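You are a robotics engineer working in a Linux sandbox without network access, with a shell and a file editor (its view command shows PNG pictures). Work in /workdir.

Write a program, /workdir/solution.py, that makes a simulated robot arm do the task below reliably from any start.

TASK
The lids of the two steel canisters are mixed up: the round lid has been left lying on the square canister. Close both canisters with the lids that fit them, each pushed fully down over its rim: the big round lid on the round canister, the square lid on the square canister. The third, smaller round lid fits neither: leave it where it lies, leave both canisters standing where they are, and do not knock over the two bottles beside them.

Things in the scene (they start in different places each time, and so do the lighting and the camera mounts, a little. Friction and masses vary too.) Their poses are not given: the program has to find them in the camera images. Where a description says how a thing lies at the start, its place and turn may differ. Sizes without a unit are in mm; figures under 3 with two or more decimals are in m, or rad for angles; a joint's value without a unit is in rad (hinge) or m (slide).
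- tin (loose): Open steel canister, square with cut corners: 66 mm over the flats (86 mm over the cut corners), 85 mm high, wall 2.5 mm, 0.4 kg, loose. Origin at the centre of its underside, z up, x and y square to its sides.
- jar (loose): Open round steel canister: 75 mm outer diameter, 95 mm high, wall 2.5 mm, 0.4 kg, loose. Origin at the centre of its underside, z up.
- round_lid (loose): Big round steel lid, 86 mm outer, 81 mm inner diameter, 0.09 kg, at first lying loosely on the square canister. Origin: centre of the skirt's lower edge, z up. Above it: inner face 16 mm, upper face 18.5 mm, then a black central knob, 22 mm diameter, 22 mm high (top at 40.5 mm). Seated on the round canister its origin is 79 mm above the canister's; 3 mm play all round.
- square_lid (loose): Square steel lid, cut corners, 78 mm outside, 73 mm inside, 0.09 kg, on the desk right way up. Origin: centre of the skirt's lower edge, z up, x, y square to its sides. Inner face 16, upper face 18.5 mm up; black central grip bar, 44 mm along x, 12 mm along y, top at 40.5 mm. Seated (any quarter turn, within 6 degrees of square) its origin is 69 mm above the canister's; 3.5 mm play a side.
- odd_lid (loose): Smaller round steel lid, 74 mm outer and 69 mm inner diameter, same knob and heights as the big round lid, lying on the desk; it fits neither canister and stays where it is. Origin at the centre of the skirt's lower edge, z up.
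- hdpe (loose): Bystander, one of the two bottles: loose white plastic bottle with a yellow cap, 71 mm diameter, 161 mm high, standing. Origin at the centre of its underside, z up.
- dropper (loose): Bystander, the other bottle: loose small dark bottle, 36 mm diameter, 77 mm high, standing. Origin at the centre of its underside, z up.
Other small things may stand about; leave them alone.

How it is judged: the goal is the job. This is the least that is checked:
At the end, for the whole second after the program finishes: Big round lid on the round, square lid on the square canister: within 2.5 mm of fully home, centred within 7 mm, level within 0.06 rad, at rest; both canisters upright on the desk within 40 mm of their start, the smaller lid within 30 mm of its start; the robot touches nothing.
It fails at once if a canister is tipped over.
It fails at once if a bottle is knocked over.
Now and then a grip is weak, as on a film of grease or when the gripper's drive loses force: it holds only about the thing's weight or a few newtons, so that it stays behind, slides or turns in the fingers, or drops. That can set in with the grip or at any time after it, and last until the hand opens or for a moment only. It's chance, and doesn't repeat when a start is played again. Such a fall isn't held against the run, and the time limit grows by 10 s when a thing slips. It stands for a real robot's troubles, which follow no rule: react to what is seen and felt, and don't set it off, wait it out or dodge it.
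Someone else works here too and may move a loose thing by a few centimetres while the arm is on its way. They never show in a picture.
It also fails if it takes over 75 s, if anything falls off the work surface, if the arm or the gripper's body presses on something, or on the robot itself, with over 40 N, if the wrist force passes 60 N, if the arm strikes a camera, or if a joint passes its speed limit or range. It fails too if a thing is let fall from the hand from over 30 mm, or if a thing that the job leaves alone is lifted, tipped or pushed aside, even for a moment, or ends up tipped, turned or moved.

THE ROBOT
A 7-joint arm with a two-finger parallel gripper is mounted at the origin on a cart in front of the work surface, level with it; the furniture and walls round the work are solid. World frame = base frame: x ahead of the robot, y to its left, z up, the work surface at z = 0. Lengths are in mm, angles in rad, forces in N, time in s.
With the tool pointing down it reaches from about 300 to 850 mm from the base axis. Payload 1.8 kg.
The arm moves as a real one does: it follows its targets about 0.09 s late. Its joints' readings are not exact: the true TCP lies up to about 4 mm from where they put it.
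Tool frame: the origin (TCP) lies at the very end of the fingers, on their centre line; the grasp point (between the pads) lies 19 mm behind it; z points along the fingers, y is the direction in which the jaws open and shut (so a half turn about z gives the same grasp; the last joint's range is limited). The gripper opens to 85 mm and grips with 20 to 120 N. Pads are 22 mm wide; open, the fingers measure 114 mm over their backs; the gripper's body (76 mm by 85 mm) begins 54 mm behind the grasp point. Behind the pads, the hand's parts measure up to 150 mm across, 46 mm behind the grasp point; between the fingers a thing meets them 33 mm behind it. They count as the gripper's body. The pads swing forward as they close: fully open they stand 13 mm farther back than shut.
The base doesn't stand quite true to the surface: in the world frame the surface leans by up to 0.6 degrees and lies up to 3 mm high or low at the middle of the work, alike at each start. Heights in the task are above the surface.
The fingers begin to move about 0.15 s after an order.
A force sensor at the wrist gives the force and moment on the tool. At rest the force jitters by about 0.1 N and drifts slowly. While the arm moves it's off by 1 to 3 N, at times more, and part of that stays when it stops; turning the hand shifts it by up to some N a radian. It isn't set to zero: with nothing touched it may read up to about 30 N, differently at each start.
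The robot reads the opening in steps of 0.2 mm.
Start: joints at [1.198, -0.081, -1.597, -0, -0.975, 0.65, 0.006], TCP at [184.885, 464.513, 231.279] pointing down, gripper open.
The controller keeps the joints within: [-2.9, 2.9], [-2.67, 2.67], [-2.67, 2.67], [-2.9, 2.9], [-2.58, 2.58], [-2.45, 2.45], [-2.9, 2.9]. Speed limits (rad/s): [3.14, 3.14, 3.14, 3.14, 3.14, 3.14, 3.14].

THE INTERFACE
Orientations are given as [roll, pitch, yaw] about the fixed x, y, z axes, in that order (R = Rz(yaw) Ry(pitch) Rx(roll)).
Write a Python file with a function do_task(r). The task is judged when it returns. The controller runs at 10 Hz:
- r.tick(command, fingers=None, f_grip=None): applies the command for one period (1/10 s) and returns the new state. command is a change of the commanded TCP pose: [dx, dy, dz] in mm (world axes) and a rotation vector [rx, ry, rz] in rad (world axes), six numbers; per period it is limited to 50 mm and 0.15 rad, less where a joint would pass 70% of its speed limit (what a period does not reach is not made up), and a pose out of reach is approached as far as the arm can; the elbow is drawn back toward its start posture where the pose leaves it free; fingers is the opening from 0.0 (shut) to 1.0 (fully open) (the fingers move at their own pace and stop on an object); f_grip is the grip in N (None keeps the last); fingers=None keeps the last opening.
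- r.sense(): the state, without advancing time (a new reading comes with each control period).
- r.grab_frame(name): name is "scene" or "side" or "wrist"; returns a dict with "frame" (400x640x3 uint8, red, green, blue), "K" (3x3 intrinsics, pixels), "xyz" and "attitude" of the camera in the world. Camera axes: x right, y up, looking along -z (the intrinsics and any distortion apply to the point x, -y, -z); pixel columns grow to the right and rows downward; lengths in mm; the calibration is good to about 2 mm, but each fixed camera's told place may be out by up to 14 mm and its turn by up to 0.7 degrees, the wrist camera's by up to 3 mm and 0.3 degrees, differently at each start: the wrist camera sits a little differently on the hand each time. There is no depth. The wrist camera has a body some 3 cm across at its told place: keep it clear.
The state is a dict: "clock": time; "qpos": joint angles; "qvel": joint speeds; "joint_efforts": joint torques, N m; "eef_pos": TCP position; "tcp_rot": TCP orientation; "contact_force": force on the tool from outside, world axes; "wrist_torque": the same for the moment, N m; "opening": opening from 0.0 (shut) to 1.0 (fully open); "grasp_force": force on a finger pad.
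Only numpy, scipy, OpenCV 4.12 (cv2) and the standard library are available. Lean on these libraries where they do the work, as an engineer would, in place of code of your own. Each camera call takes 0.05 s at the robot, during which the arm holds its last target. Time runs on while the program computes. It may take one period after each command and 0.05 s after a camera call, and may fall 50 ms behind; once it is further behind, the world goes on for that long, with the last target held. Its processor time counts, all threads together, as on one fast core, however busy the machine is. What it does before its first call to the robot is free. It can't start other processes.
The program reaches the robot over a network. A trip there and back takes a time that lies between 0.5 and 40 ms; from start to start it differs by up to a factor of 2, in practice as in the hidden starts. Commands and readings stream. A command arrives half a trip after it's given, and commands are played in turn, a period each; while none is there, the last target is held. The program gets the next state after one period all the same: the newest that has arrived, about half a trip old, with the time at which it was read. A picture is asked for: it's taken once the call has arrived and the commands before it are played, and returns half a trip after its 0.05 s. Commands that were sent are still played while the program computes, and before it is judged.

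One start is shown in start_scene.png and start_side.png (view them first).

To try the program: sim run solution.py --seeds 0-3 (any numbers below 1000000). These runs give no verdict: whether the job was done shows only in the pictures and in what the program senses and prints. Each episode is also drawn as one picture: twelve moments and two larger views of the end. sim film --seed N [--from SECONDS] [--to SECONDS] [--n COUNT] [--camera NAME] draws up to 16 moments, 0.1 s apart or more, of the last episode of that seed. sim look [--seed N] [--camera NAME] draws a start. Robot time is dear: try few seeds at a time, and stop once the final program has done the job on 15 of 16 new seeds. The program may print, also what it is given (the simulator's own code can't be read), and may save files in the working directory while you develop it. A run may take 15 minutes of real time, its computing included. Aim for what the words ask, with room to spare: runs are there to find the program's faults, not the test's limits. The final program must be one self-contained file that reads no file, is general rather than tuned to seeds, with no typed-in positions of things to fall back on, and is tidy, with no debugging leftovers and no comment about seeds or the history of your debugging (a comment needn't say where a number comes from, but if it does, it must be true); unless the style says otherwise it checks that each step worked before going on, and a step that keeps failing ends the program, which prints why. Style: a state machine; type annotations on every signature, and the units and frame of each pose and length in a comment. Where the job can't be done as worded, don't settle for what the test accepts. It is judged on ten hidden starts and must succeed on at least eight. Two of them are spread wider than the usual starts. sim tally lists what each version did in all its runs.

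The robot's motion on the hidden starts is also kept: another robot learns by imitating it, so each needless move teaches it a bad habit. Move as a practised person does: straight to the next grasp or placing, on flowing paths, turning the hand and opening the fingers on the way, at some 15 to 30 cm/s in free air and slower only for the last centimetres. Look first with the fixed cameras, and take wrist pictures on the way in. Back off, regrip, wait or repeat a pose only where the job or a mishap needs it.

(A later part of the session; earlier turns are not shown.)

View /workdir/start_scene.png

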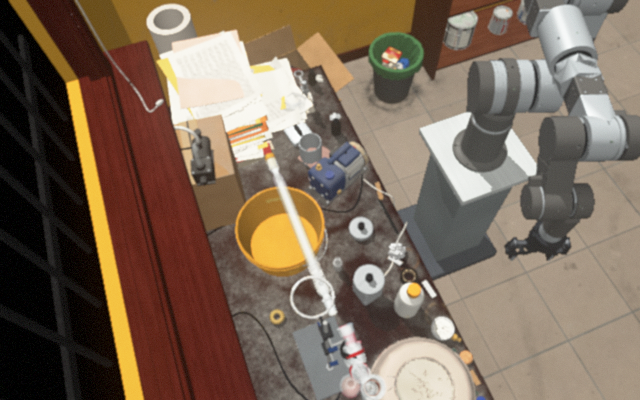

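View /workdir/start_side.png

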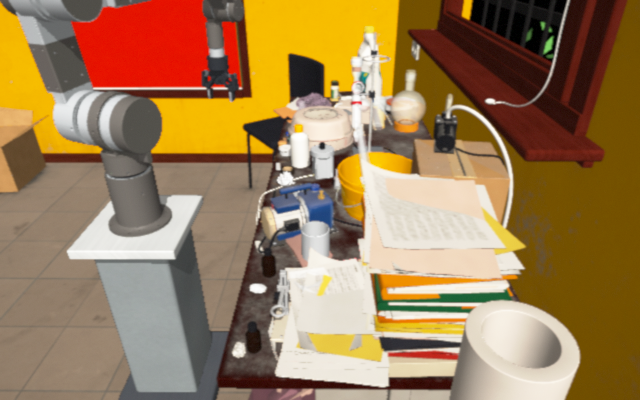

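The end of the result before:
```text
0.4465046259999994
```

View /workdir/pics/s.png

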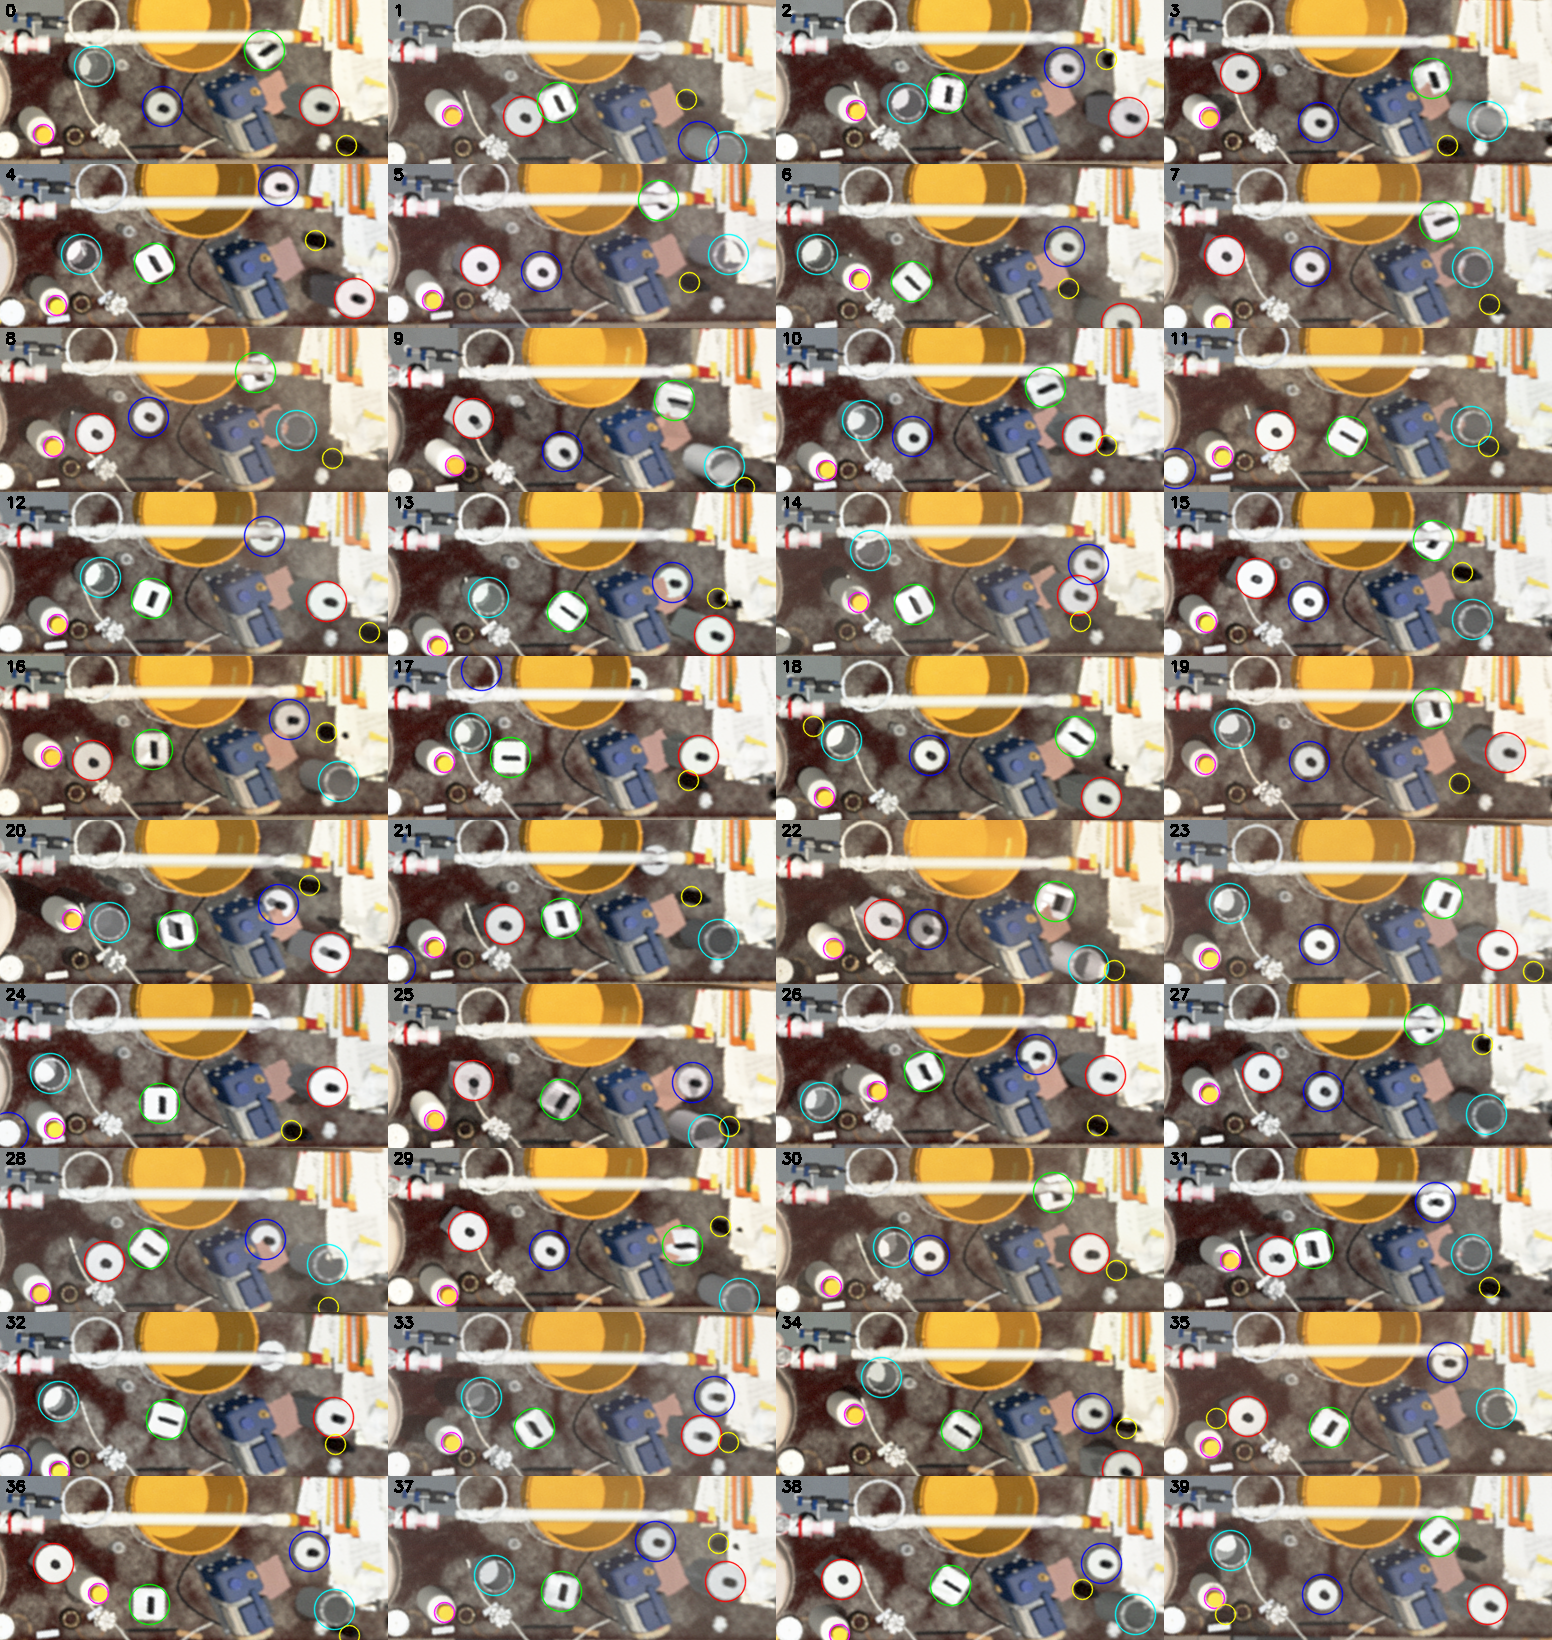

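```bash
cd /workdir; sed -i 's/\[\[385.0, -440.0\], \[790.0, 500.0\]\]/[[370.0, -440.0], [790.0, 500.0]]/' src/a_geometry.py
cat > src/c_motion.py <<'E'
# ---------------------------------------------------------------------------------------------
# Planning
# ---------------------------------------------------------------------------------------------

PERIOD = 0.1            # of the controller (s)
STROKE = 85.0           # full opening of the jaws (mm)
CRUISE_SPEED = 280.0    # mm/s
TURN_SPEED = 1.3        # rad/s
WRIST_RANGE = 2.72      # most that the hand's yaw may differ from the arm's bearing (rad)
MARGIN = 25.0           # clearance beyond which more is not sought (mm)
UP = np.array([0.0, 0.0, 1.0])


def hand_spheres(opening: float, camera: Array) -> Array:
    """Spheres (x, y, z, radius; mm, tool frame) round the hand, the wrist and the camera."""
    spheres = [[0, 0, -back, 44] for back in (112, 150, 190, 235, 280, 325)]
    spheres += [[*camera, 22], [*(camera * [0.55, 0.55, 1]), 22]]
    for side in (-1, 1):
        spheres += [[0, side * (opening / 2 + 4), -12, 12], [0, side * (opening / 2 + 6), -34, 14],
                    [0, side * (opening / 2 + 15), -60, 19], [0, side * (opening / 7 + 44), -82, 19]]
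    return np.array(spheres, float)


def lid_spheres(lid: Shape, in_hand: Pose) -> Array:
    """Spheres (mm, tool frame) round the skirt of a lid whose pose in the tool frame is given."""
    rim = cylinder_points(np.zeros(2), lid.radius - 8, 9.0, 9.0)[:24:3]
    return np.c_[transform(in_hand, rim), np.full(len(rim), 10.0)]


def clearance(hands: Array, spheres: Array, blocks: Array) -> Array:
    """Least distance (mm) from the spheres to the blocks, for each Hand in (..., 6)."""
    flat = hands.reshape(-1, 6)
    turns = Rotation.from_euler("xyz", flat[:, 3:]).as_matrix()
    centres = flat[:, None, :3] + spheres[:, :3] @ turns.transpose(0, 2, 1)
    return (distance_to(blocks, centres) - spheres[:, 3]).min(1).reshape(hands.shape[:-1])


def hand_near(pose: Pose, yaw: float) -> Hand:
    """The TCP pose as a Hand with its yaw within a half turn of `yaw`."""
    roll, pitch, turn = Rotation.from_matrix(pose[:3, :3]).as_euler("xyz")
    return np.r_[pose[:3, 3], roll % (2 * np.pi), pitch, yaw + wrap(turn - yaw)]


def bearing(hand: Hand) -> float:
    return float(np.arctan2(hand[1], hand[0]))


def backward(hand: Hand) -> Array:
    """Unit vector (world) from the fingertips toward the wrist."""
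    return -hand_pose(hand)[:3, 2]


@dataclass
class Straight:
    """A straight piece at one end of a route."""
    direction: Array    # unit, world, pointing away from that end
    length: float       # mm
    speed: float        # mm/s at that end


class Route:
    """An arch between two straight pieces, shaped to pass the obstacles, and timed."""

    RISES = (5.0, 35.0, 75.0, 125.0, 190.0)     # of the arch's shoulders (mm)

    def __init__(self, start: Hand, leave: Straight, goal: Hand, arrive: Straight, heading: Array,
                 spheres: Array, blocks: Array) -> None:
        """`heading` is the unit direction (world) in which the hand moves as the arch begins."""
        first = start[:3] + leave.direction * leave.length
        last = goal[:3] + arrive.direction * arrive.length
        polygons = self.polygons(first, leave.direction, last, arrive.direction)
        coarse = self.arches(polygons, start, goal, 20)
        steps = np.diff(coarse[..., :3], axis=1)
        lengths = np.linalg.norm(steps, axis=2) + 1e-6
        ends = np.ones((len(steps), 1, 1))
        headings = np.concatenate([ends * heading, steps / lengths[..., None], -ends * arrive.direction], 1)
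        spans = np.pad(lengths, ((0, 0), (1, 1)), constant_values=15.0)
        spans = (spans[:, 1:] + spans[:, :-1]) / 2
        cost = lengths.sum(1) + 900 * ((np.diff(headings, axis=1) ** 2).sum(2) / (spans + 2)).sum(1)
        lack = np.maximum(MARGIN - clearance(coarse, spheres, blocks), 0)
        cost += (0.03 * lack ** 2 * (1 + (lack / 18) ** 2) * spans).sum(1)
        arch = self.arches(polygons[[cost.argmin()]], start, goal, 60)[0]
        self.hands = np.vstack([np.linspace(start, arch[0], 8)[:-1], arch,
                                np.linspace(arch[-1], goal, 8)[1:]])
        self.goal = goal
        self.schedule(leave.speed, arrive.speed)

    def polygons(self, first: Array, out: Array, last: Array, back: Array) -> Array:
        """Control points (candidates, 6, 3; mm, world) of arches, some bowed toward the base."""
        polygons = []
        inward = -np.r_[(first + last)[:2], 0.0] / np.linalg.norm((first + last)[:2])
        for rise_out in self.RISES:
            for rise_back in self.RISES:
                a, b = first + out * rise_out, last + back * rise_back
                for corner, bow in ((0.45, 0.0), (0.2, 0.0), (0.3, 55.0)):
                    polygons.append([first, a, a + corner * (b - a) + bow * inward,
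                                     b - corner * (b - a) + bow * inward, b, last])
        return np.array(polygons)

    @staticmethod
    def arches(polygons: Array, start: Hand, goal: Hand, count: int) -> Array:
        """Hands (candidates, count, 6) along the arches; the hand turns in their middle part."""
        knots = np.array([0, 0, 0, 0.2, 0.5, 0.8, 1, 1, 1])
        points = BSpline(knots, np.eye(6), 2)(np.linspace(0, 1, count)) @ polygons
        run = np.cumsum(np.linalg.norm(np.diff(points, axis=1, prepend=points[:, :1]), axis=2), 1)
        share = np.clip((run / (run[:, -1:] + 1e-6) - 0.03) / 0.8, 0, 1)[..., None]
        return np.concatenate([points, start[3:] + share * (goal[3:] - start[3:])], 2)

    def schedule(self, first_speed: float, last_speed: float) -> None:
        steps = np.diff(self.hands, axis=0)
        lengths = np.linalg.norm(steps[:, :3], axis=1)
        run = np.r_[0.0, np.cumsum(lengths)]
        self.left = run[-1] - run       # path length to go (mm)
        speed = np.minimum(np.sqrt(first_speed ** 2 + 1200 * run),
                           np.sqrt(last_speed ** 2 + 250 * self.left + 2.5 * self.left ** 2))
        speed = np.minimum((speed[1:] + speed[:-1]) / 2, CRUISE_SPEED)
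        durations = np.maximum(lengths / speed, np.linalg.norm(steps[:, 3:], axis=1) / TURN_SPEED)
        self.times = np.r_[0.0, np.cumsum(durations + 1e-6)]

    def at(self, time: float) -> Hand:
        return np.array([np.interp(time, self.times, column) for column in self.hands.T])

    def left_at(self, time: float) -> float:
        return float(np.interp(time, self.times, self.left))


# ---------------------------------------------------------------------------------------------
# The arm
# ---------------------------------------------------------------------------------------------

HOME = np.array([184.885, 464.513, 231.279, np.pi, 0.0, 1.192])     # the commanded Hand at the start
GRIP_FORCE = 45.0       # N


class Arm:
    """Streams smoothed TCP targets to the robot, and takes its pictures."""

    def __init__(self, robot: Any) -> None:
        self.robot = robot
        self.state: dict[str, Any] = robot.sense()
        self.command: Hand = HOME.copy()
        self.references: deque[Hand] = deque([HOME.copy()] * 3, maxlen=3)
        self.forces: deque[Array] = deque([self.state["contact_force"]], maxlen=4)
        self.jaws = STROKE      # commanded opening (mm)
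        self.mount: Pose = np.eye(4)    # wrist camera in the tool frame
        self.read_mount(View(robot.grab_frame("wrist")))

    @property
    def reference(self) -> Hand:
        """The newest target, which the smoothed command follows."""
        return self.references[-1]

    @property
    def opening(self) -> float:
        """Measured opening of the jaws (mm)."""
        return float(self.state["opening"]) * STROKE

    @property
    def tcp(self) -> Pose:
        """Measured TCP pose."""
        return make_pose(self.state["eef_pos"], self.state["tcp_rot"])

    def step(self, reference: Hand | None = None) -> None:
        """One control period toward the reference; without one, toward the last."""
        self.references.append(self.reference if reference is None else reference.copy())
        target = np.mean(self.references, axis=0)
        change = displacement(hand_pose(self.command), hand_pose(target))
        self.state = self.robot.tick(change.tolist(), fingers=self.jaws / STROKE, f_grip=GRIP_FORCE)
        self.command = target
        self.forces.append(self.state["contact_force"])

    def hold_at(self, hand: Hand) -> None:
        """Make this nearby pose the target at once, without smoothing."""
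        self.references.extend([hand.copy()] * 3)

    def read_mount(self, view: View) -> None:
        """Learn where the wrist camera sits from a picture taken at rest."""
        self.state = self.robot.sense()
        self.mount = np.linalg.inv(self.tcp) @ view.camera

    def look(self) -> tuple[View, Pose]:
        """A wrist picture with the hand marked as hidden, and the TCP pose at which it was taken."""
        view = View(self.robot.grab_frame("wrist"))
        tcp = view.camera @ np.linalg.inv(self.mount)
        inner, outer = min(self.opening, self.jaws + 25) / 2 - 1, self.opening / 2 + 10
        for side in (-1, 1):
            view.hide(transform(tcp, box_points((-12, 12), (side * inner, side * outer), (-45, 0))), 7)
        view.hide(transform(tcp, box_points((-20, 17), (-80, 80), (-100, -42))), 7)
        return view, tcp


E
cat > src/d_job.py <<'E'
# ---------------------------------------------------------------------------------------------
# What is known about the things
# ---------------------------------------------------------------------------------------------

GOOD_FIT = 0.5          # quality from which a fit is believed
SEARCH_REACH = 70.0     # how far from where it was a thing is looked for on the way in (mm)


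@dataclass
class Thing:
    shape: Shape
    estimate: Estimate
    seen_from: Pose | None = None   # TCP pose of the last wrist picture that showed it

    @property
    def pose(self) -> Pose:
        return self.estimate.pose

    def blocks(self) -> list[Array]:
        x, y, z = self.pose[:3, 3]
        if self.shape.period:
            half = self.shape.outline.points.max() - 4
            body = block(x, y, 0, z + self.shape.top, 4, half, half, yaw_of(self.pose))
        else:
            body = block(x, y, 0, z + self.shape.top, self.shape.radius)
        if not self.shape.grip:
            return [body]
        return [body, block(x, y, 0, z + GRIP_TOP, self.shape.grip.points.max())]


def aligned(pose: Pose, shape: Shape, like: Pose) -> Pose:
    """Of the poses in which the shape looks the same, the one turned most like `like`."""
    turn = yaw_of(like) - yaw_of(pose)
    if shape.period:
        turn -= wrap(turn, shape.period)
    return pose @ make_pose((0, 0, 0), (0, 0, turn))


def loose_prior(shape: Shape, pose: Pose, height: float, tilt: float) -> Estimate:
    """A prior that leaves the place and the turn to the picture."""
    return Estimate(pose, spread(15, height, tilt, 0.3 if shape.period else 0.001))


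class Bench:
    """The things' poses (world), kept up to date from the pictures."""

    def __init__(self, scene: View, side: View) -> None:
        poses, self.white_bottle, self.dark_bottle = survey(scene, side)
        poses[TIN] = make_pose([*poses[ROUND_LID][:2, 3], 0.0])
        self.things = {shape: Thing(shape, loose_prior(shape, pose, 3.5, 0.008))
                       for shape, pose in poses.items()}
        self.things[ROUND_LID].estimate = loose_prior(ROUND_LID, poses[ROUND_LID], 3.5, 0.03)
        self.white_bottle_checked = False
        self.scene_shift: Array | None = None   # wrist camera's places less the scene camera's (mm)

    def obstacles(self, *leave_out: Shape) -> Array:
        blocks = list(FIXTURES)
        for shape, thing in self.things.items():
            if shape not in leave_out:
                blocks += thing.blocks()
        if self.white_bottle is not None:
            doubt = 2.0 if self.white_bottle_checked else 12.0
            blocks += [block(*self.white_bottle, 0, 138, WHITE_BOTTLE[0] + doubt),
                       block(*self.white_bottle, 0, WHITE_BOTTLE[1], 20 + doubt)]
        blocks.append(block(*self.dark_bottle, 0, DARK_BOTTLE[1], DARK_BOTTLE[0] + 4))
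        return np.array(blocks)

    def check_white_bottle(self, view: View) -> None:
        if self.white_bottle is None:
            return
        cap = view.project(np.r_[self.white_bottle, WHITE_BOTTLE[1]])
        if sample(view.clear, cap[None])[0]:
            place = find_white_bottle(view, around(self.white_bottle, SEARCH_REACH))
            if place is not None:
                self.white_bottle, self.white_bottle_checked = place, True

    def is_taken(self, shape: Shape, pose: Pose) -> bool:
        """Whether a fit of this shape lies on something else that stands there."""
        others = [self.things[ODD_LID].pose[:2, 3]] if shape.grip and pose[2, 3] < 40 else []
        if self.white_bottle is not None:
            others.append(self.white_bottle)
        return any(np.linalg.norm(pose[:2, 3] - place) < 40 for place in others)

    def best_fit(self, view: View, shape: Shape, starts: list[Estimate]) -> Estimate | None:
        """The most convincing fit from these priors; one that shows little counts for less."""
        fits = [fit(view, shape, start.pose, start) for start in starts]
        fits = [e for e in fits if e.quality > GOOD_FIT + 0.6 * max(0.0, 0.5 - e.seen)
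                and not self.is_taken(shape, e.pose)]
        return max(fits, key=lambda e: e.quality + 0.3 * min(e.seen, 0.7), default=None)

    def track(self, view: View, tcp: Pose, shape: Shape) -> bool:
        """Look for the thing near where it was and refine its pose; False if it is not seen."""
        thing = self.things[shape]
        old = thing.estimate
        covariance = old.covariance.copy()
        if thing.seen_from is not None:
            # The errors of the mount and of the joint readings change as the hand moves and turns.
            moved = displacement(thing.seen_from, tcp)
            drift = 0.3 + 0.012 * np.linalg.norm(moved[:3]) + 3 * np.linalg.norm(moved[3:])
            covariance += spread(drift, drift, 0.002, 0.01 if shape.period else 0.0)
        height, tilt = np.sqrt(np.diag(covariance)[2:4])
        starts = [old.pose]
        for pose in candidates(view, shape, around(old.pose[:2, 3], SEARCH_REACH), old.pose[2, 3], 3):
            step = displacement(old.pose, aligned(pose, shape, old.pose)) * [1, 1, 0, 0, 0, 1]
            if np.linalg.norm(step[:2]) > 2.5 or abs(step[5]) > 0.15:
                starts.append(displaced(old.pose, step))
        new = self.best_fit(view, shape, [loose_prior(shape, pose, height, tilt) for pose in starts])
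        if new is None:
            return False
        if thing.seen_from is not None and gap(new.pose, old.pose) < 5 and (
                abs(displacement(old.pose, new.pose)[5]) < 0.1):
            new = fit(view, shape, new.pose, Estimate(old.pose, covariance), (2.0,))
        if self.scene_shift is None:
            self.correct_scene(new.pose[:2, 3] - old.pose[:2, 3])
        elif shape is ROUND_LID and gap(old.pose, self.things[TIN].pose) < 25 < gap(new.pose, old.pose):
            self.things[TIN].pose[:2, 3] = new.pose[:2, 3]
        thing.estimate, thing.seen_from = new, tcp
        return True

    def correct_scene(self, shift: Array) -> None:
        """Move all that only the scene camera has placed by that camera's error (mm, world)."""
        self.scene_shift = shift * min(1.0, 25 / (np.linalg.norm(shift) + 1e-9))
        for thing in self.things.values():
            thing.pose[:2, 3] += self.scene_shift
        self.dark_bottle = self.dark_bottle + self.scene_shift
        if self.white_bottle is not None and not self.white_bottle_checked:
            self.white_bottle = self.white_bottle + self.scene_shift

    def search(self, view: View, shape: Shape, area: Array) -> Estimate | None:
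        """Look for a thing anywhere in an area; a lid may lie tilted, and on top of something."""
        if not shape.grip:
            return self.best_fit(view, shape, [loose_prior(shape, pose, 3.5, 0.008)
                                               for pose in candidates(view, shape, area, 0.0, 6)])
        return self.best_fit(view, shape, [loose_prior(shape, pose, 15.0, 0.15)
                                           for z in (0.0, 25.0, 85.0, 125.0)
                                           for pose in candidates(view, shape, area, z, 4)])


# ---------------------------------------------------------------------------------------------
# The job
# ---------------------------------------------------------------------------------------------

PAIRS = ((ROUND_LID, JAR), (SQUARE_LID, TIN))   # in this order: the round lid blocks the square canister
TIME_LIMIT = 72.0           # s
MAX_TRIES = 4               # for each lid, of each kind of mishap
TIP_GAP = 4.5               # between the fingertips and a lid's upper face (mm)
JAW_PLAY = 26.0             # opening beyond the width of the knob or bar (mm)
HOVER = 7.0                 # skirt above the rim where the guarded descent begins (mm)
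PRESS_FORCE = 5.0           # N
LOOKS = (250.0, 160.0, 95.0, 50.0)      # path lengths to go at which wrist pictures are taken (mm)


class State(Enum):
    REACH = auto()      # to the lid
    GRASP = auto()
    CARRY = auto()      # to just above the canister's rim
    SEAT = auto()       # down over the rim, by feel
    RELEASE = auto()
    WITHDRAW = auto()
    FIND = auto()       # a thing is not where it was expected
    DONE = auto()


class GiveUp(Exception):
    """A step keeps failing."""


@dataclass
class Option:
    """One way to hold the hand relative to a thing."""
    offset: Pose        # for a grasp the TCP in the lid's frame; for a placing the lid in the canister's
    width: float        # of the knob or bar between the jaws (mm)
    cost: float = 0.0


def grasp_options(lid: Shape) -> list[Option]:
    """Grasps of the knob or bar: any turn that suits it, upright or leaning about the jaws' axis."""
    options = []
    turns = np.arange(4) * np.pi / 2 if lid.period else np.arange(16) * np.pi / 8
    leans = (0.0, 0.17, -0.17, 0.3, -0.3, 0.42, -0.42, 0.54, -0.54) if lid.period else (0.0, 0.25, -0.25)
    for turn in turns:
        width = 2 * float((lid.grip.points @ [-np.sin(turn), np.cos(turn)]).max())
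        for lean in leans:
            # The pads reach 7 mm beyond the point at which they meet the middle of the knob or bar.
            height = LID_FACE + TIP_GAP + 10 * abs(np.sin(lean)) + 7 * np.cos(lean)
            offset = make_pose((0, 0, height), (np.pi, lean, turn)) @ make_pose((0, 0, 7))
            options.append(Option(offset, width, 70 * abs(lean) + (20 if width > 30 else 0)))
    return options


def seat_options(canister: Shape, width: float) -> list[Option]:
    turns = np.arange(4) * np.pi / 2 if canister.period else np.arange(24) * np.pi / 12
    return [Option(make_pose((0, 0, canister.top + HOVER), (0, 0, turn)), width) for turn in turns]


class Job:
    """The state machine. Each state's method does its step, checks it and returns the next state."""

    def __init__(self, robot: Any) -> None:
        scene, side = (View(robot.grab_frame(name)) for name in ("scene", "side"))
        self.bench = Bench(scene, side)
        self.arm = Arm(robot)
        self.todo = list(PAIRS)
        self.mishaps: dict[tuple[str, str], int] = {}
        self.in_hand: Estimate | None = None    # the held lid in the tool frame
        self.width = 0.0                        # of the knob or bar being gripped (mm)
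        self.exit = Straight(UP, 0.0, 60.0)     # how the next route has to leave
        self.unchecked: tuple[Shape, Shape] | None = None   # a lid let go but not yet seen in place
        self.missing: Shape = ROUND_LID

    @property
    def lid(self) -> Shape:
        return self.todo[0][0]

    @property
    def canister(self) -> Shape:
        return self.todo[0][1]

    def run(self) -> None:
        steps = {State.REACH: self.reach, State.GRASP: self.grasp, State.CARRY: self.carry,
                 State.SEAT: self.seat, State.RELEASE: self.release, State.WITHDRAW: self.withdraw,
                 State.FIND: self.find}
        state = State.REACH
        try:
            while state is not State.DONE:
                if self.arm.state["clock"] > TIME_LIMIT:
                    raise GiveUp("out of time")
                state = steps[state]()
            print("Both canisters are closed.")
        except GiveUp as reason:
            print(f"Giving up: {reason}.")
        for _ in range(2):
            self.arm.step()

    def mishap(self, shape: Shape, what: str) -> None:
        count = self.mishaps[shape.name, what] = self.mishaps.get((shape.name, what), 0) + 1
        print(f"{self.arm.state['clock']:.1f} s: the {shape.name} {what}.")
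        if count >= MAX_TRIES:
            raise GiveUp(f"the {shape.name} {what} {count} times")

    # -- States ---------------------------------------------------------------------------------

    def reach(self) -> State:
        """Go to the lid, opening the jaws and turning the hand on the way."""
        return self.travel(self.lid, State.GRASP)

    def grasp(self) -> State:
        """Close the jaws, and check that the knob or bar is between them."""
        arm = self.arm
        arm.step()
        arm.jaws = 0.0
        for count in range(15):
            before = arm.opening
            arm.step()
            if count >= 2 and abs(before - arm.opening) < 1.0:
                break
        self.exit = Straight(backward(arm.command), 22.0, 60.0)
        if abs(arm.opening - self.width) > 4.0:
            self.mishap(self.lid, "was not caught")
            return self.lose_lid()
        self.width = arm.opening
        view = arm.look()[0]
        arm.read_mount(view)
        self.in_hand = Estimate(np.linalg.inv(arm.tcp) @ self.bench.things[self.lid].pose, np.eye(6))
        self.measure_held_lid(view, arm.tcp)
        return State.CARRY

    def carry(self) -> State:
        """Lift the lid and bring it over its canister."""
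        return self.travel(self.canister, State.SEAT)

    def seat(self) -> State:
        """Lower the lid until it bears on the canister, and check how deep it went."""
        arm = self.arm
        canister = self.bench.things[self.canister]
        home = canister.pose[2, 3] + self.canister.top - LID_DEPTH - (arm.tcp @ self.in_hand.pose)[2, 3]
        home += arm.tcp[2, 3]       # height of the TCP when the lid is home (mm, world)
        free = np.median(arm.forces, axis=0)[2]
        while arm.reference[2] > home - 12:
            if self.lid_is_gone():
                return self.lose_lid()
            arm.step(arm.reference - np.r_[UP, 0, 0, 0] * (3.5 if arm.reference[2] > home + 4 else 1.6))
            if arm.state["contact_force"][2] - free > PRESS_FORCE:
                break
        arm.hold_at(arm.command)
        if arm.tcp[2, 3] - home < 7.0:
            return State.RELEASE
        self.mishap(self.lid, "caught on the rim")
        self.back_off()
        return State.CARRY

    def release(self) -> State:
        """Open the jaws."""
        arm = self.arm
        lid = self.bench.things[self.lid]
        lid.estimate = loose_prior(self.lid, arm.tcp @ self.in_hand.pose, 3.0, 0.02)
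        self.let_go()
        self.unchecked = self.todo.pop(0)
        return State.REACH if self.todo else State.WITHDRAW

    def withdraw(self) -> State:
        """Lift the hand clear of the last lid, and check that lid."""
        self.rise(85.0)
        if not self.lid_is_home(*self.arm.look()):
            return State.FIND
        return State.DONE

    def find(self) -> State:
        """Look for the missing thing from above: where it was last, then along the desk."""
        arm, shape = self.arm, self.missing
        thing = self.bench.things[shape]
        for place in self.lookouts(thing):
            self.move_to(place)
            view, tcp = self.wrist_view()
            area = np.clip(around(view.camera[:2, 3], 300.0), *WORK_AREA)
            found = self.bench.search(view, shape, area)
            if found is not None:
                found.covariance += spread(2, 2, 0.01, 0)
                thing.estimate, thing.seen_from = found, tcp
                return State.CARRY if self.in_hand else State.REACH
        raise GiveUp(f"the {shape.name} is nowhere to be seen right way up")

    # -- Travelling -----------------------------------------------------------------------------

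    def travel(self, target: Shape, then: State) -> State:
        """Move to a grasp or a placing, correcting the route from wrist pictures on the way."""
        arm = self.arm
        option, route = self.plan(target, self.exit, self.exit.direction)
        start = arm.reference
        time, correction, wanted = 0.0, np.zeros(6), np.zeros(6)
        looks = [left for left in LOOKS if left < route.left[0] - 40] or [LOOKS[-1]]
        look_back, misses, confirmed = self.exit.length > 0, 0, False
        while time < route.times[-1]:
            correction += (wanted - correction) / max(1.0, np.linalg.norm((wanted - correction) / [
                10, 10, 10, 0.04, 0.04, 0.04]))
            if route.left_at(time + PERIOD) > 25 or np.allclose(correction, wanted):
                time += PERIOD
            arm.step(route.at(time) + correction)
            if self.in_hand and self.lid_is_gone():
                return self.lose_lid()
            away = np.linalg.norm(arm.command[:3] - start[:3])
            if not self.in_hand and away > 2 * self.exit.length:
                arm.jaws = self.width + JAW_PLAY
            left = route.left_at(time - PERIOD)
            if look_back and away > 65:
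                look_back = False
                if not self.look_back():
                    return self.lose_lid() if self.in_hand else State.FIND
            if not looks or left > looks[0]:
                continue
            looks = [later for later in looks if later < left - 20]
            view, tcp = self.wrist_view()
            if self.in_hand and not self.measure_held_lid(view, tcp) and self.lid_is_gone():
                return self.lose_lid()
            self.bench.check_white_bottle(view)
            if self.bench.track(view, tcp, target):
                misses, confirmed = 0, True
            elif trace(view, target, self.bench.things[target].pose).seen > 0.5:
                misses += 1
            if misses > 1 or not looks and (misses or not confirmed):
                self.mishap(target, "was not where expected")
                self.missing, self.exit = target, Straight(UP, 0.0, 60.0)
                return State.FIND
            wanted = self.goal(target, option, route.goal[5]) - route.goal
            if np.linalg.norm(wanted[:3]) > 14 or np.linalg.norm(wanted[3:]) > 0.15:
                motion = arm.references[-1][:3] - arm.references[-2][:3]
                speed = float(np.linalg.norm(motion)) + 1e-6
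                option, route = self.plan(target, Straight(UP, 0.0, max(speed / PERIOD, 60.0)),
                                          motion / speed, option)
                time, correction, wanted = 0.0, np.zeros(6), np.zeros(6)
                looks = [later for later in LOOKS if later < route.left[0] - 20]
        return then

    def goal(self, target: Shape, option: Option, yaw: float) -> Hand:
        """The Hand for this option, its yaw near `yaw`."""
        pose = self.bench.things[target].pose
        if target.grip:
            return hand_near((pose if tilt_of(pose) > 0.08 else level(pose)) @ option.offset, yaw)
        return hand_near(level(pose) @ option.offset @ np.linalg.inv(self.in_hand.pose), yaw)

    def spheres(self, width: float) -> Array:
        """The hand (mm, tool frame), with the held lid or else open for a grip of this width."""
        camera = self.arm.mount[:3, 3]
        if self.in_hand is None:
            return hand_spheres(width + JAW_PLAY, camera)
        return np.vstack([hand_spheres(width, camera), lid_spheres(self.lid, self.in_hand.pose)])

    def choose(self, target: Shape, start: Hand, current: Option | None) -> tuple[Option, Hand]:
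        """The grasp or placing with enough room round it that needs the least turning."""
        options = grasp_options(target) if target.grip else seat_options(target, self.width)
        pose = self.bench.things[target].pose
        hands = np.array([self.goal(target, option, bearing(pose[:3, 3])) for option in options])
        turns = Rotation.from_euler("xyz", hands[:, 3:]).as_matrix()
        ways = -turns[:, :, 2] if target.grip else np.tile(UP, (len(hands), 1))
        depths = np.array([0, 30, 60, 95, 130]) if target.grip else np.array([-HOVER - LID_DEPTH, 15, 50])
        approaches = hands[:, None] + depths[:, None] * np.pad(ways, ((0, 0), (0, 3)))[:, None]
        beneath = [s for s in (JAR, TIN) if target.grip and gap(self.bench.things[s].pose, pose) < 45]
        blocks = self.bench.obstacles(target, self.lid, *beneath)
        widths = np.array([option.width for option in options]).round()
        room = np.zeros(len(options))
        for width in np.unique(widths):
            spheres = hand_spheres(width + JAW_PLAY, self.arm.mount[:3, 3])
            room[widths == width] = clearance(approaches[widths == width], spheres, blocks).min(1)
        way = pose[:2, 3] - start[:2]
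        distance = np.linalg.norm(way) + 1e-6
        trailing = np.maximum(-turns[:, :2, 0] @ way / distance, 0) * min(1.0, distance / 150)
        off_centre = np.abs(hands[:, 5] - np.arctan2(hands[:, 1], hands[:, 0]))
        cost = np.array([option.cost - 12 * (current is not None and np.allclose(option.offset, current.offset))
                         for option in options])
        cost += 2 * np.maximum(MARGIN - room, 0) + 10 * np.maximum(10 - room, 0)
        cost += 8 * (hands[:, 5] - start[5]) ** 2 + 3 * off_centre ** 2 + 40 * trailing
        cost += 1e4 * (off_centre > WRIST_RANGE)
        self.room = room[cost.argmin()]
        return options[cost.argmin()], hands[cost.argmin()]

    def plan(self, target: Shape, leave: Straight, heading: Array,
             current: Option | None = None) -> tuple[Option, Route]:
        start = self.arm.reference
        option, goal = self.choose(target, start, current)
        self.width = option.width
        arrive = Straight(backward(goal), 26.0, 45.0) if target.grip else Straight(UP, 8.0, 40.0)
        return option, Route(start, leave, goal, arrive, heading, self.spheres(option.width),
                             self.bench.obstacles(self.lid))

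    def move_to(self, goal: Hand) -> None:
        """Move to a pose in free air and stop there."""
        route = Route(self.arm.reference, self.exit, goal, Straight(-UP, 0.0, 60.0), self.exit.direction,
                      self.spheres(self.width), self.bench.obstacles(self.lid))
        for time in np.arange(PERIOD, route.times[-1] + 3 * PERIOD, PERIOD):
            self.arm.step(route.at(time))
        self.exit = Straight(UP, 0.0, 60.0)

    def rise(self, distance: float) -> None:
        """Leave in a straight line by this distance (mm) and stop."""
        start = self.arm.reference
        count = round(distance / 14)
        for share in np.minimum(np.arange(1, count + 3) / count, 1):
            self.arm.step(start + np.r_[self.exit.direction * distance * share, 0, 0, 0])
        self.exit = Straight(UP, 0.0, 60.0)

    def back_off(self) -> None:
        """Lift the held lid, so that the canister's rim comes into view again."""
        self.exit = Straight(UP, 0.0, 60.0)
        self.rise(100.0)

    def lookouts(self, thing: Thing) -> list[Hand]:
        """Hands from which the wrist camera sees a thing's last place, and then the whole desk."""
        x, y = np.clip(thing.pose[:2, 3], (430, -260), (590, 330))
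        places = [(x - 20, y)] + [(520, stop) for stop in sorted((280, 30, -220), key=lambda s: abs(s - y))]
        yaw = float(np.clip(self.arm.reference[5], -0.6, 0.6))
        return [np.array([*place, 300.0, np.pi, 0.0, yaw if i == 0 else 0.0])
                for i, place in enumerate(places)]

    # -- Seeing and feeling ---------------------------------------------------------------------

    def wrist_view(self) -> tuple[View, Pose]:
        view, tcp = self.arm.look()
        x, y, low, high, radius, half_x, half_y, _ = GLASS_TUBE
        tube = np.linspace(box_points((x - half_x, x + half_x), y - half_y, (low, high)),
                           box_points((x - half_x, x + half_x), y + half_y, (low, high)), 12).reshape(-1, 3)
        ahead = tube[transform(view.to_camera, tube)[:, 2] > 40]
        if len(ahead) and self.in_hand is None:
            view.hide(ahead, 3)
        return view, tcp

    def measure_held_lid(self, view: View, tcp: Pose) -> bool:
        """Update the lid's pose in the hand, and mark what it hides; False if it is not seen."""
        pose = tcp @ self.in_hand.pose
        # In the tool frame: it can slide along the pads and swing about the jaws' axis.
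        doubt = np.diag(np.square([3, 3, 1.5, 0.004, 0.02, 0.03 if self.lid.period else 0.001]))
        turn = np.kron(np.eye(2), tcp[:3, :3])
        held = fit(view, self.lid, pose, Estimate(pose, turn @ doubt @ turn.T), (10.0, 6.0, 3.0, 2.0))
        if held.quality > GOOD_FIT:
            pose = held.pose
            self.in_hand = Estimate(np.linalg.inv(tcp) @ pose, doubt, held.quality, held.seen)
        corners = self.lid.outline.corners
        view.hide(transform(pose, np.vstack([np.c_[corners, np.full(len(corners), z)]
                                             for z in (0.0, LID_FACE)])), 4)
        return held.quality > GOOD_FIT

    def look_back(self) -> bool:
        """Just after leaving: check the lid that was lifted, or the one that was let go."""
        if self.in_hand is None:
            return self.unchecked is None or self.lid_is_home(*self.wrist_view())
        view, tcp = self.wrist_view()
        self.measure_held_lid(view, tcp)
        if self.bench.things[TIN].seen_from is None:
            self.bench.track(view, tcp, TIN)
        return True

    def lid_is_home(self, view: View, tcp: Pose) -> bool:
        """Check that the lid just let go sits level and low on its canister; if not, queue it again."""
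        (shape, below), self.unchecked = self.unchecked, None
        lid, canister = self.bench.things[shape], self.bench.things[below]
        seen = fit(view, shape, lid.pose, loose_prior(shape, lid.pose, 6.0, 0.1), (10.0, 6.0, 3.0, 2.0))
        proud = seen.pose[2, 3] - canister.pose[2, 3] - (below.top - LID_DEPTH)
        lid.estimate, lid.seen_from = seen, tcp
        if (seen.quality > GOOD_FIT and proud < 6 and tilt_of(seen.pose) < 0.1
                and gap(seen.pose, canister.pose) < 8):
            return True
        self.mishap(shape, "is not home")
        self.todo.insert(0, (shape, below))
        self.missing, self.exit = shape, Straight(UP, 0.0, 60.0)
        return False

    def lid_is_gone(self) -> bool:
        """The jaws have closed further: the knob or bar is no longer between them."""
        if self.arm.opening > self.width - 5.0:
            return False
        self.mishap(self.lid, "slipped out of the hand")
        return True

    def let_go(self) -> None:
        arm = self.arm
        arm.jaws = self.width + JAW_PLAY
        for _ in range(10):
            arm.step()
            if arm.opening > self.width + 6:
                break
        self.in_hand = None
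        self.exit = Straight(backward(arm.command), 24.0, 80.0)

    def lose_lid(self) -> State:
        """The hand is empty: open it and go looking for the lid."""
        thing = self.bench.things[self.lid]
        thing.pose[:2, 3] = self.arm.tcp[:2, 3]
        self.let_go()
        self.missing = self.lid
        return State.FIND


def do_task(r: Any) -> None:
    Job(r).run()
E
python3 - <<'E'
s=open('src/a_geometry.py').read()
s=s.replace('''def wrap(''','''def level(pose: Pose) -> Pose:
    """The pose with its tilt taken out."""
    return make_pose(pose[:3, 3], (0, 0, yaw_of(pose)))


def wrap(''')
open('src/a_geometry.py','w').write(s)
E
cat > tail.py <<'E'

# ---- dev logging
import pickle,time as _t
np.set_printoptions(precision=2,suppress=True,linewidth=200)
LOG={'ticks':[],'frames':[],'ev':[]}
class _R:
    def __init__(s,r): s.r=r; s.t=0
    def sense(s): return s.r.sense()
    def tick(s,c,fingers=None,f_grip=None):
        st=s.r.tick(c,fingers=fingers,f_grip=f_grip); s.t=st['clock']; LOG['ticks'].append((c,fingers,st)); return st
    def grab_frame(s,n):
        f=s.r.grab_frame(n); f['name']=n; f['t']=s.t; f['draw']=[]; LOG['frames'].append(f); return f
def _p(p): return '%s rpy%s'%(p[:3,3].round(1),Rotation.from_matrix(p[:3,:3]).as_euler('xyz',degrees=True).round(1))
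def _wrap(cls,name,after):
    o=getattr(cls,name)
    def f(self,*a,**k):
        v=o(self,*a,**k); after(self,v,*a); return v
    setattr(cls,name,f)
def _say(*a): LOG['ev'].append('%.2f '%RR.t+' '.join(str(x) for x in a))
def _tr(s,v,view,tcp,sh):
    e=s.things[sh].estimate; _say('  f%d track'%(len(LOG['frames'])-1),sh.name,v,_p(e.pose),'q%.2f seen%.2f'%(e.quality,e.seen),'sd',np.sqrt(np.diag(e.covariance))[:3].round(1),'tcp',tcp[:3,3].round())
    LOG['frames'][-1]['draw'].append((sh.name,e.pose.copy(),v)); LOG['frames'][-1]['clear']=np.packbits(view.clear)
def _he(s,v,view,tcp):
    e=s.in_hand; _say('  f%d held'%(len(LOG['frames'])-1),v,_p(np.diag([1,-1,-1,1])@e.pose),'q%.2f seen%.2f'%(e.quality,e.seen))
    LOG['frames'][-1]['draw'].append((s.lid.name,tcp@e.pose,v))
def _ho(s,v,view,tcp):
    for l,c in PAIRS:
        e=s.bench.things[l].estimate
        if s.bench.things[l].seen_from is tcp:
            _say('  f%d home'%(len(LOG['frames'])-1),l.name,v,_p(e.pose),'rel',(e.pose[:3,3]-s.bench.things[c].pose[:3,3]-[0,0,c.top-16]).round(1),'q%.2f seen%.2f'%(e.quality,e.seen)); LOG['frames'][-1]['draw'].append((l.name,e.pose.copy(),v))
def _se(s,v,view,sh,area):
    _say('  f%d search'%(len(LOG['frames'])-1),sh.name,v and (_p(v.pose),round(v.quality,2),round(v.seen,2)))
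    if v: LOG['frames'][-1]['draw'].append((sh.name,v.pose.copy(),True))
def _pl(s,v,t,*a):
    o,r=v; _say('plan',t.name,r.goal,'w%.0f room %.0f'%(o.width,s.room),'len %.0f T %.1f top %.0f'%(r.left[0],r.times[-1],r.hands[:,2].max()),'minclear %.0f'%clearance(r.hands[10:-10],s.spheres(o.width),s.bench.obstacles(s.lid)).min())
_wrap(Bench,'track',_tr);_wrap(Job,'measure_held_lid',_he);_wrap(Job,'lid_is_home',_ho);_wrap(Job,'plan',_pl);_wrap(Bench,'search',_se)
for _n in ('reach','grasp','carry','seat','release','withdraw','find'):
    _wrap(Job,_n,lambda s,v,_n=_n:_say(_n.upper(),'->',v.name,'tcp',s.arm.tcp[:3,3].round(1),'err',(s.arm.tcp[:3,3]-s.arm.command[:3]).round(1),'open %.1f'%s.arm.opening))
def do_task(r):
    global RR
    RR=_R(r); name='/workdir/data/r_%d.pkl'%(_t.time_ns()//1000000%10**9)
    try: Job(RR).run()
    finally:
        print(name); pickle.dump(LOG,open(name,'wb'))
E
cat > build.sh <<'E'
cd /workdir; cat src/a_*.py src/b_*.py src/c_*.py src/d_*.py > solution.py; cat solution.py tail.py > dev.py
E
cat > show.py <<'E'
import sys
from common import *
import solution as m
np.set_printoptions(precision=1,suppress=True,linewidth=200)
L=pickle.load(open(sys.argv[1],'rb'))
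print('\n'.join(L['ev']))
SH={s.name:s for s in (m.JAR,m.TIN,m.ROUND_LID,m.SQUARE_LID)}
if len(sys.argv)>2 and sys.argv[2]=='t':
    c=m.HOME[:3].copy()
    for d,fi,s in L['ticks']:
        c+=d[:3]
        if float(sys.argv[3])<=s['clock']<=float(sys.argv[4]): print('%.2f'%s['clock'],c,'v%3.0f w%.2f'%(np.linalg.norm(d[:3])*10,np.linalg.norm(d[3:])),s['eef_pos']-c,'F',s['contact_force'],'T',s['wrist_torque']*1000,'op %.1f gf %.1f'%(s['opening']*85,s['grasp_force']))
else:
    ims=[]
    sel=[int(x) for x in sys.argv[2:]]
    for i,f in enumerate(L['frames']):
        if i<3 and not sel or sel and i not in sel: continue
        im=f['frame'].copy();V=m.View(f)
        if 'clear' in f:
            c=np.unpackbits(f['clear']).reshape(400,640);cv2.drawContours(im,cv2.findContours(c,cv2.RETR_LIST,1)[0],-1,(0,80,255),1)
        for n,p,ok in f['draw']: draw(m,V,SH[n],p,im,col=(0,255,0) if ok else (255,0,0))
        cv2.putText(im,'f%d %.1f'%(i,f['t']),(5,20),0,.7,(255,255,0),2);ims.append(im if sel else cv2.resize(im,None,fx=.7,fy=.7,interpolation=cv2.INTER_AREA))
    n=2 if sel else 4
    while len(ims)%n: ims.append(ims[0]*0)
    save('pics/s.png',np.vstack([np.hstack(ims[i:i+n]) for i in range(0,len(ims),n)]))
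E
sh build.sh; sim run dev.py --seeds 0; python3 show.py $(ls -t data/r_*|head -1)
```

```text
seed 0: ran (24.33 s, 0.19 s of it while the program computed)
  peaks (forces smoothed over 0.04 s; joint_speed as a share of its limit): {'wrist_N': 21.1, 'joint_speed': 0.2}
  printed:
    7.8 s: the round lid caught on the rim.
    11.0 s: the round lid caught on the rim.
    Both canisters are closed.
    /workdir/data/r_226657179.pkl
seed 0 drawn, picture: /workdir/pics/film_44_0.png
1 run
0.00 plan round lid [504.82 212.79 108.05   3.14   0.     0.79] w22 room 76 len 477 T 2.3 top 255 minclear 66
1.52   f3 track round lid True [525.9 202.6  80.7] rpy[-0.4 -0.4  0.1] q0.80 seen0.88 sd [0.8 0.9 1.2] tcp [341. 341. 224.]
1.52 plan round lid [525.88 202.57 103.74   3.14   0.     0.79] w22 room 58 len 239 T 1.3 top 209 minclear 61
2.00   f4 track round lid True [524.3 201.8  80.8] rpy[-0.4 -0.5  0.1] q0.89 seen1.00 sd [0.3 0.4 0.7] tcp [424. 274. 196.]
2.38   f5 track round lid True [523.1 201.4  80.9] rpy[-0.4 -0.5  0.1] q0.79 seen0.88 sd [0.2 0.3 0.6] tcp [485. 230. 176.]
2.67   f6 track round lid True [522.6 201.2  80.8] rpy[-0.4 -0.5  0.1] q0.92 seen0.74 sd [0.2 0.2 0.8] tcp [514. 210. 162.]
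3.25 REACH -> GRASP tcp [522.7 201.4 113.1] err [0.1 0.3 6. ] open 47.8
3.85   f7 held True [ -0.7  -1.9 -23.2] rpy[ -0.5  -0.4 -45. ] q0.86 seen0.53
3.85 GRASP -> CARRY tcp [523.2 201.3 104.3] err [0.6 0.1 0.5] open 20.2
3.85 plan round canister [ 442.51 -280.85  125.18    3.15   -0.     -0.26] w20 room 62 len 607 T 2.8 top 207 minclear 28
4.43   f8 held True [ -0.6  -1.9 -23.2] rpy[ -0.3  -0.6 -45. ] q0.79 seen0.53
4.43   f8 track square canister False [525.9 202.6   0. ] rpy[0. 0. 0.] q0.00 seen0.00 sd [15.  15.   3.5] tcp [522. 194. 153.]
5.62   f9 held True [ -0.5  -1.9 -23. ] rpy[ -0.2  -0.7 -45. ] q0.88 seen0.53
5.62   f9 track round canister True [ 439.3 -286.    -4.9] rpy[-0.2 -0.3 -0.2] q0.81 seen0.66 sd [0.4 0.8 1. ] tcp [476. -86. 209.]
6.00   f10 held True [ -0.5  -1.9 -23. ] rpy[ -0.2  -0.7 -45. ] q0.78 seen0.53
6.00   f10 track round canister True [ 438.2 -284.9   -5.9] rpy[-0.2 -0.4 -0.2] q0.80 seen0.79 sd [0.3 0.6 0.8] tcp [ 457. -168.  204.]
6.28   f11 held True [ -0.6  -1.9 -23.1] rpy[ -0.2  -0.7 -45. ] q0.73 seen0.53
6.28   f11 track round canister True [ 437.6 -283.8   -5.9] rpy[-0.3 -0.5 -0.2] q0.92 seen0.51 sd [0.3 0.5 1.2] tcp [ 450. -221.  200.]
6.67   f12 held True [ -0.4  -2.  -23. ] rpy[ -0.1  -0.8 -45. ] q0.80 seen0.53
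6.67   f12 track round canister False [ 437.6 -283.8   -5.9] rpy[-0.3 -0.5 -0.2] q0.92 seen0.51 sd [0.3 0.5 1.2] tcp [ 443. -269.  173.]
7.25 CARRY -> SEAT tcp [ 438.8 -282.   126.6] err [0.2 0.3 5.1] open 21.3
8.75 SEAT -> CARRY tcp [ 439.6 -282.9  196.6] err [ 1.  -0.6 -5. ] open 19.6
8.75 plan round canister [ 438.64 -282.29  119.14    3.15    0.01   -0.26] w20 room 56 len 187 T 1.3 top 227 minclear 17
9.35   f13 held True [  0.4  -1.5 -24. ] rpy[ -0.4  -0.5 -45. ] q0.67 seen0.54
9.35   f13 track round canister True [ 437.6 -282.5   -5.5] rpy[-0.3 -0.5 -0.2] q0.91 seen0.66 sd [0.3 0.4 1. ] tcp [ 405. -260.  209.]
9.73   f14 held True [  0.2  -1.6 -24.9] rpy[ -0.5  -0.4 -45. ] q0.66 seen0.54
9.73   f14 track round canister True [ 437.5 -282.4   -4.9] rpy[-0.3 -0.5 -0.2] q0.93 seen0.63 sd [0.3 0.4 0.8] tcp [ 406. -262.  157.]
10.32 CARRY -> SEAT tcp [ 435.6 -280.4  128.4] err [-2.1  0.7  4. ] open 19.6
11.92 SEAT -> CARRY tcp [ 438.6 -281.7  196.6] err [ 0.9 -0.7 -5. ] open 19.6
11.92 plan round canister [ 437.62 -281.03  122.03    3.15   -0.     -0.26] w20 room 59 len 185 T 1.3 top 228 minclear 17
12.52   f15 held True [  0.1  -1.6 -25.4] rpy[ -0.4  -0.4 -45. ] q0.68 seen0.54
12.52   f15 track round canister True [ 437.  -282.1   -5. ] rpy[-0.3 -0.5 -0.2] q0.92 seen0.66 sd [0.3 0.4 0.9] tcp [ 404. -259.  210.]
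12.90   f16 held True [ -0.   -1.6 -26.5] rpy[ -0.4  -0.5 -45. ] q0.76 seen0.55
12.90   f16 track round canister True [ 437.1 -282.1   -4.8] rpy[-0.3 -0.5 -0.2] q0.93 seen0.63 sd [0.3 0.4 0.8] tcp [ 406. -261.  158.]
13.48 CARRY -> SEAT tcp [ 435.9 -279.9  129.8] err [-1.5  0.9  3.9] open 19.6
14.28 SEAT -> RELEASE tcp [ 438.4 -281.3  106.1] err [ 0.9 -0.5  5. ] open 19.6
14.58 RELEASE -> REACH tcp [ 437.4 -280.9  101.1] err [-0.  -0.1 -0.1] open 35.3
14.58 plan square lid [543.83  85.48  23.02   3.14   0.     0.39] w12 room 14 len 601 T 2.8 top 226 minclear 22
15.08   f17 home round lid True [ 438.6 -283.7   76.5] rpy[  0.5  -0.2 -60.2] rel [ 1.5 -1.6  2.3] q0.87 seen0.71
16.17   f18 track square lid True [539.5  85.5  -2.5] rpy[ 0.1  0.  25. ] q0.97 seen1.00 sd [0.3 0.3 1.3] tcp [514.  -8. 221.]
16.55   f19 track square lid True [540.3  85.3  -3. ] rpy[ 0.1  0.2 25. ] q0.97 seen1.00 sd [0.2 0.2 1. ] tcp [535.  58. 202.]
16.93   f20 track square lid True [540.6  85.1  -2.7] rpy[ 0.   0.2 25.1] q0.98 seen0.94 sd [0.2 0.2 0.7] tcp [537.  80. 120.]
17.32   f21 track square lid True [540.7  85.1  -2.4] rpy[ 0.   0.  25.2] q0.98 seen0.73 sd [0.2 0.2 0.7] tcp [539.  84.  67.]
17.80 REACH -> GRASP tcp [539.5  84.7  29.5] err [-1.2 -0.4  5.2] open 38.0
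18.40   f22 held True [ -0.4  -1.7 -23.4] rpy[ 0.1 -0.  -0. ] q0.98 seen0.51
18.40 GRASP -> CARRY tcp [541.7  85.1  21.1] err [ 1.  -0.   0.5] open 10.8
18.40 plan square canister [526.26 204.26 115.41   3.14   0.     0.  ] w11 room 66 len 317 T 1.8 top 186 minclear 13
18.98   f23 held True [ -0.3  -1.6 -23.4] rpy[ 0.1 -0.2  0. ] q0.97 seen0.51
18.98   f23 track square canister True [520.1 201.8  -2.6] rpy[-0.4 -0.1 35.1] q0.85 seen0.91 sd [0.3 0.3 0.2] tcp [532.  88.  68.]
18.98   f24 held True [ -0.3  -1.5 -23.3] rpy[ 0.1 -0.2  0. ] q0.98 seen0.51
18.98   f24 track square canister True [520.2 201.8  -2.6] rpy[-0.5 -0.1 35. ] q0.86 seen1.00 sd [0.3 0.2 0.3] tcp [526.  93.  87.]
18.98 plan square canister [519.61 203.33 112.74   3.14   0.     0.61] w11 room 62 len 165 T 1.1 top 153 minclear 20
19.55   f25 held True [ -0.3  -1.7 -23.5] rpy[ 0.1 -0.2  0.1] q0.96 seen0.51
19.55   f25 track square canister True [521.  202.   -2.8] rpy[-0.5 -0.1 34.9] q0.91 seen0.84 sd [0.3 0.3 0.5] tcp [506. 130. 140.]
19.93   f26 held True [ -0.3  -1.6 -23.2] rpy[ 0.1 -0.1  0.1] q0.86 seen0.51
19.93   f26 track square canister True [522.  202.   -2.8] rpy[-0.5 -0.2 34.8] q0.82 seen0.46 sd [0.3 0.3 1.1] tcp [517. 185. 150.]
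20.52 CARRY -> SEAT tcp [522.  203.7 119.7] err [0.6 0.2 5.7] open 10.8
21.62 SEAT -> RELEASE tcp [522.4 203.8  89.3] err [1.  0.3 4.3] open 10.8
21.92 RELEASE -> WITHDRAW tcp [521.4 203.7  84.9] err [ 0.   0.2 -0. ] open 26.5
22.72   f27 home square lid True [525.4 200.8  65.9] rpy[-0.5 -0.7 34.9] rel [ 3.4 -1.2 -0.2] q0.97 seen0.86
22.72 WITHDRAW -> DONE tcp [522.6 204.  165.1] err [ 1.1  0.4 -4.9] open 36.7
```

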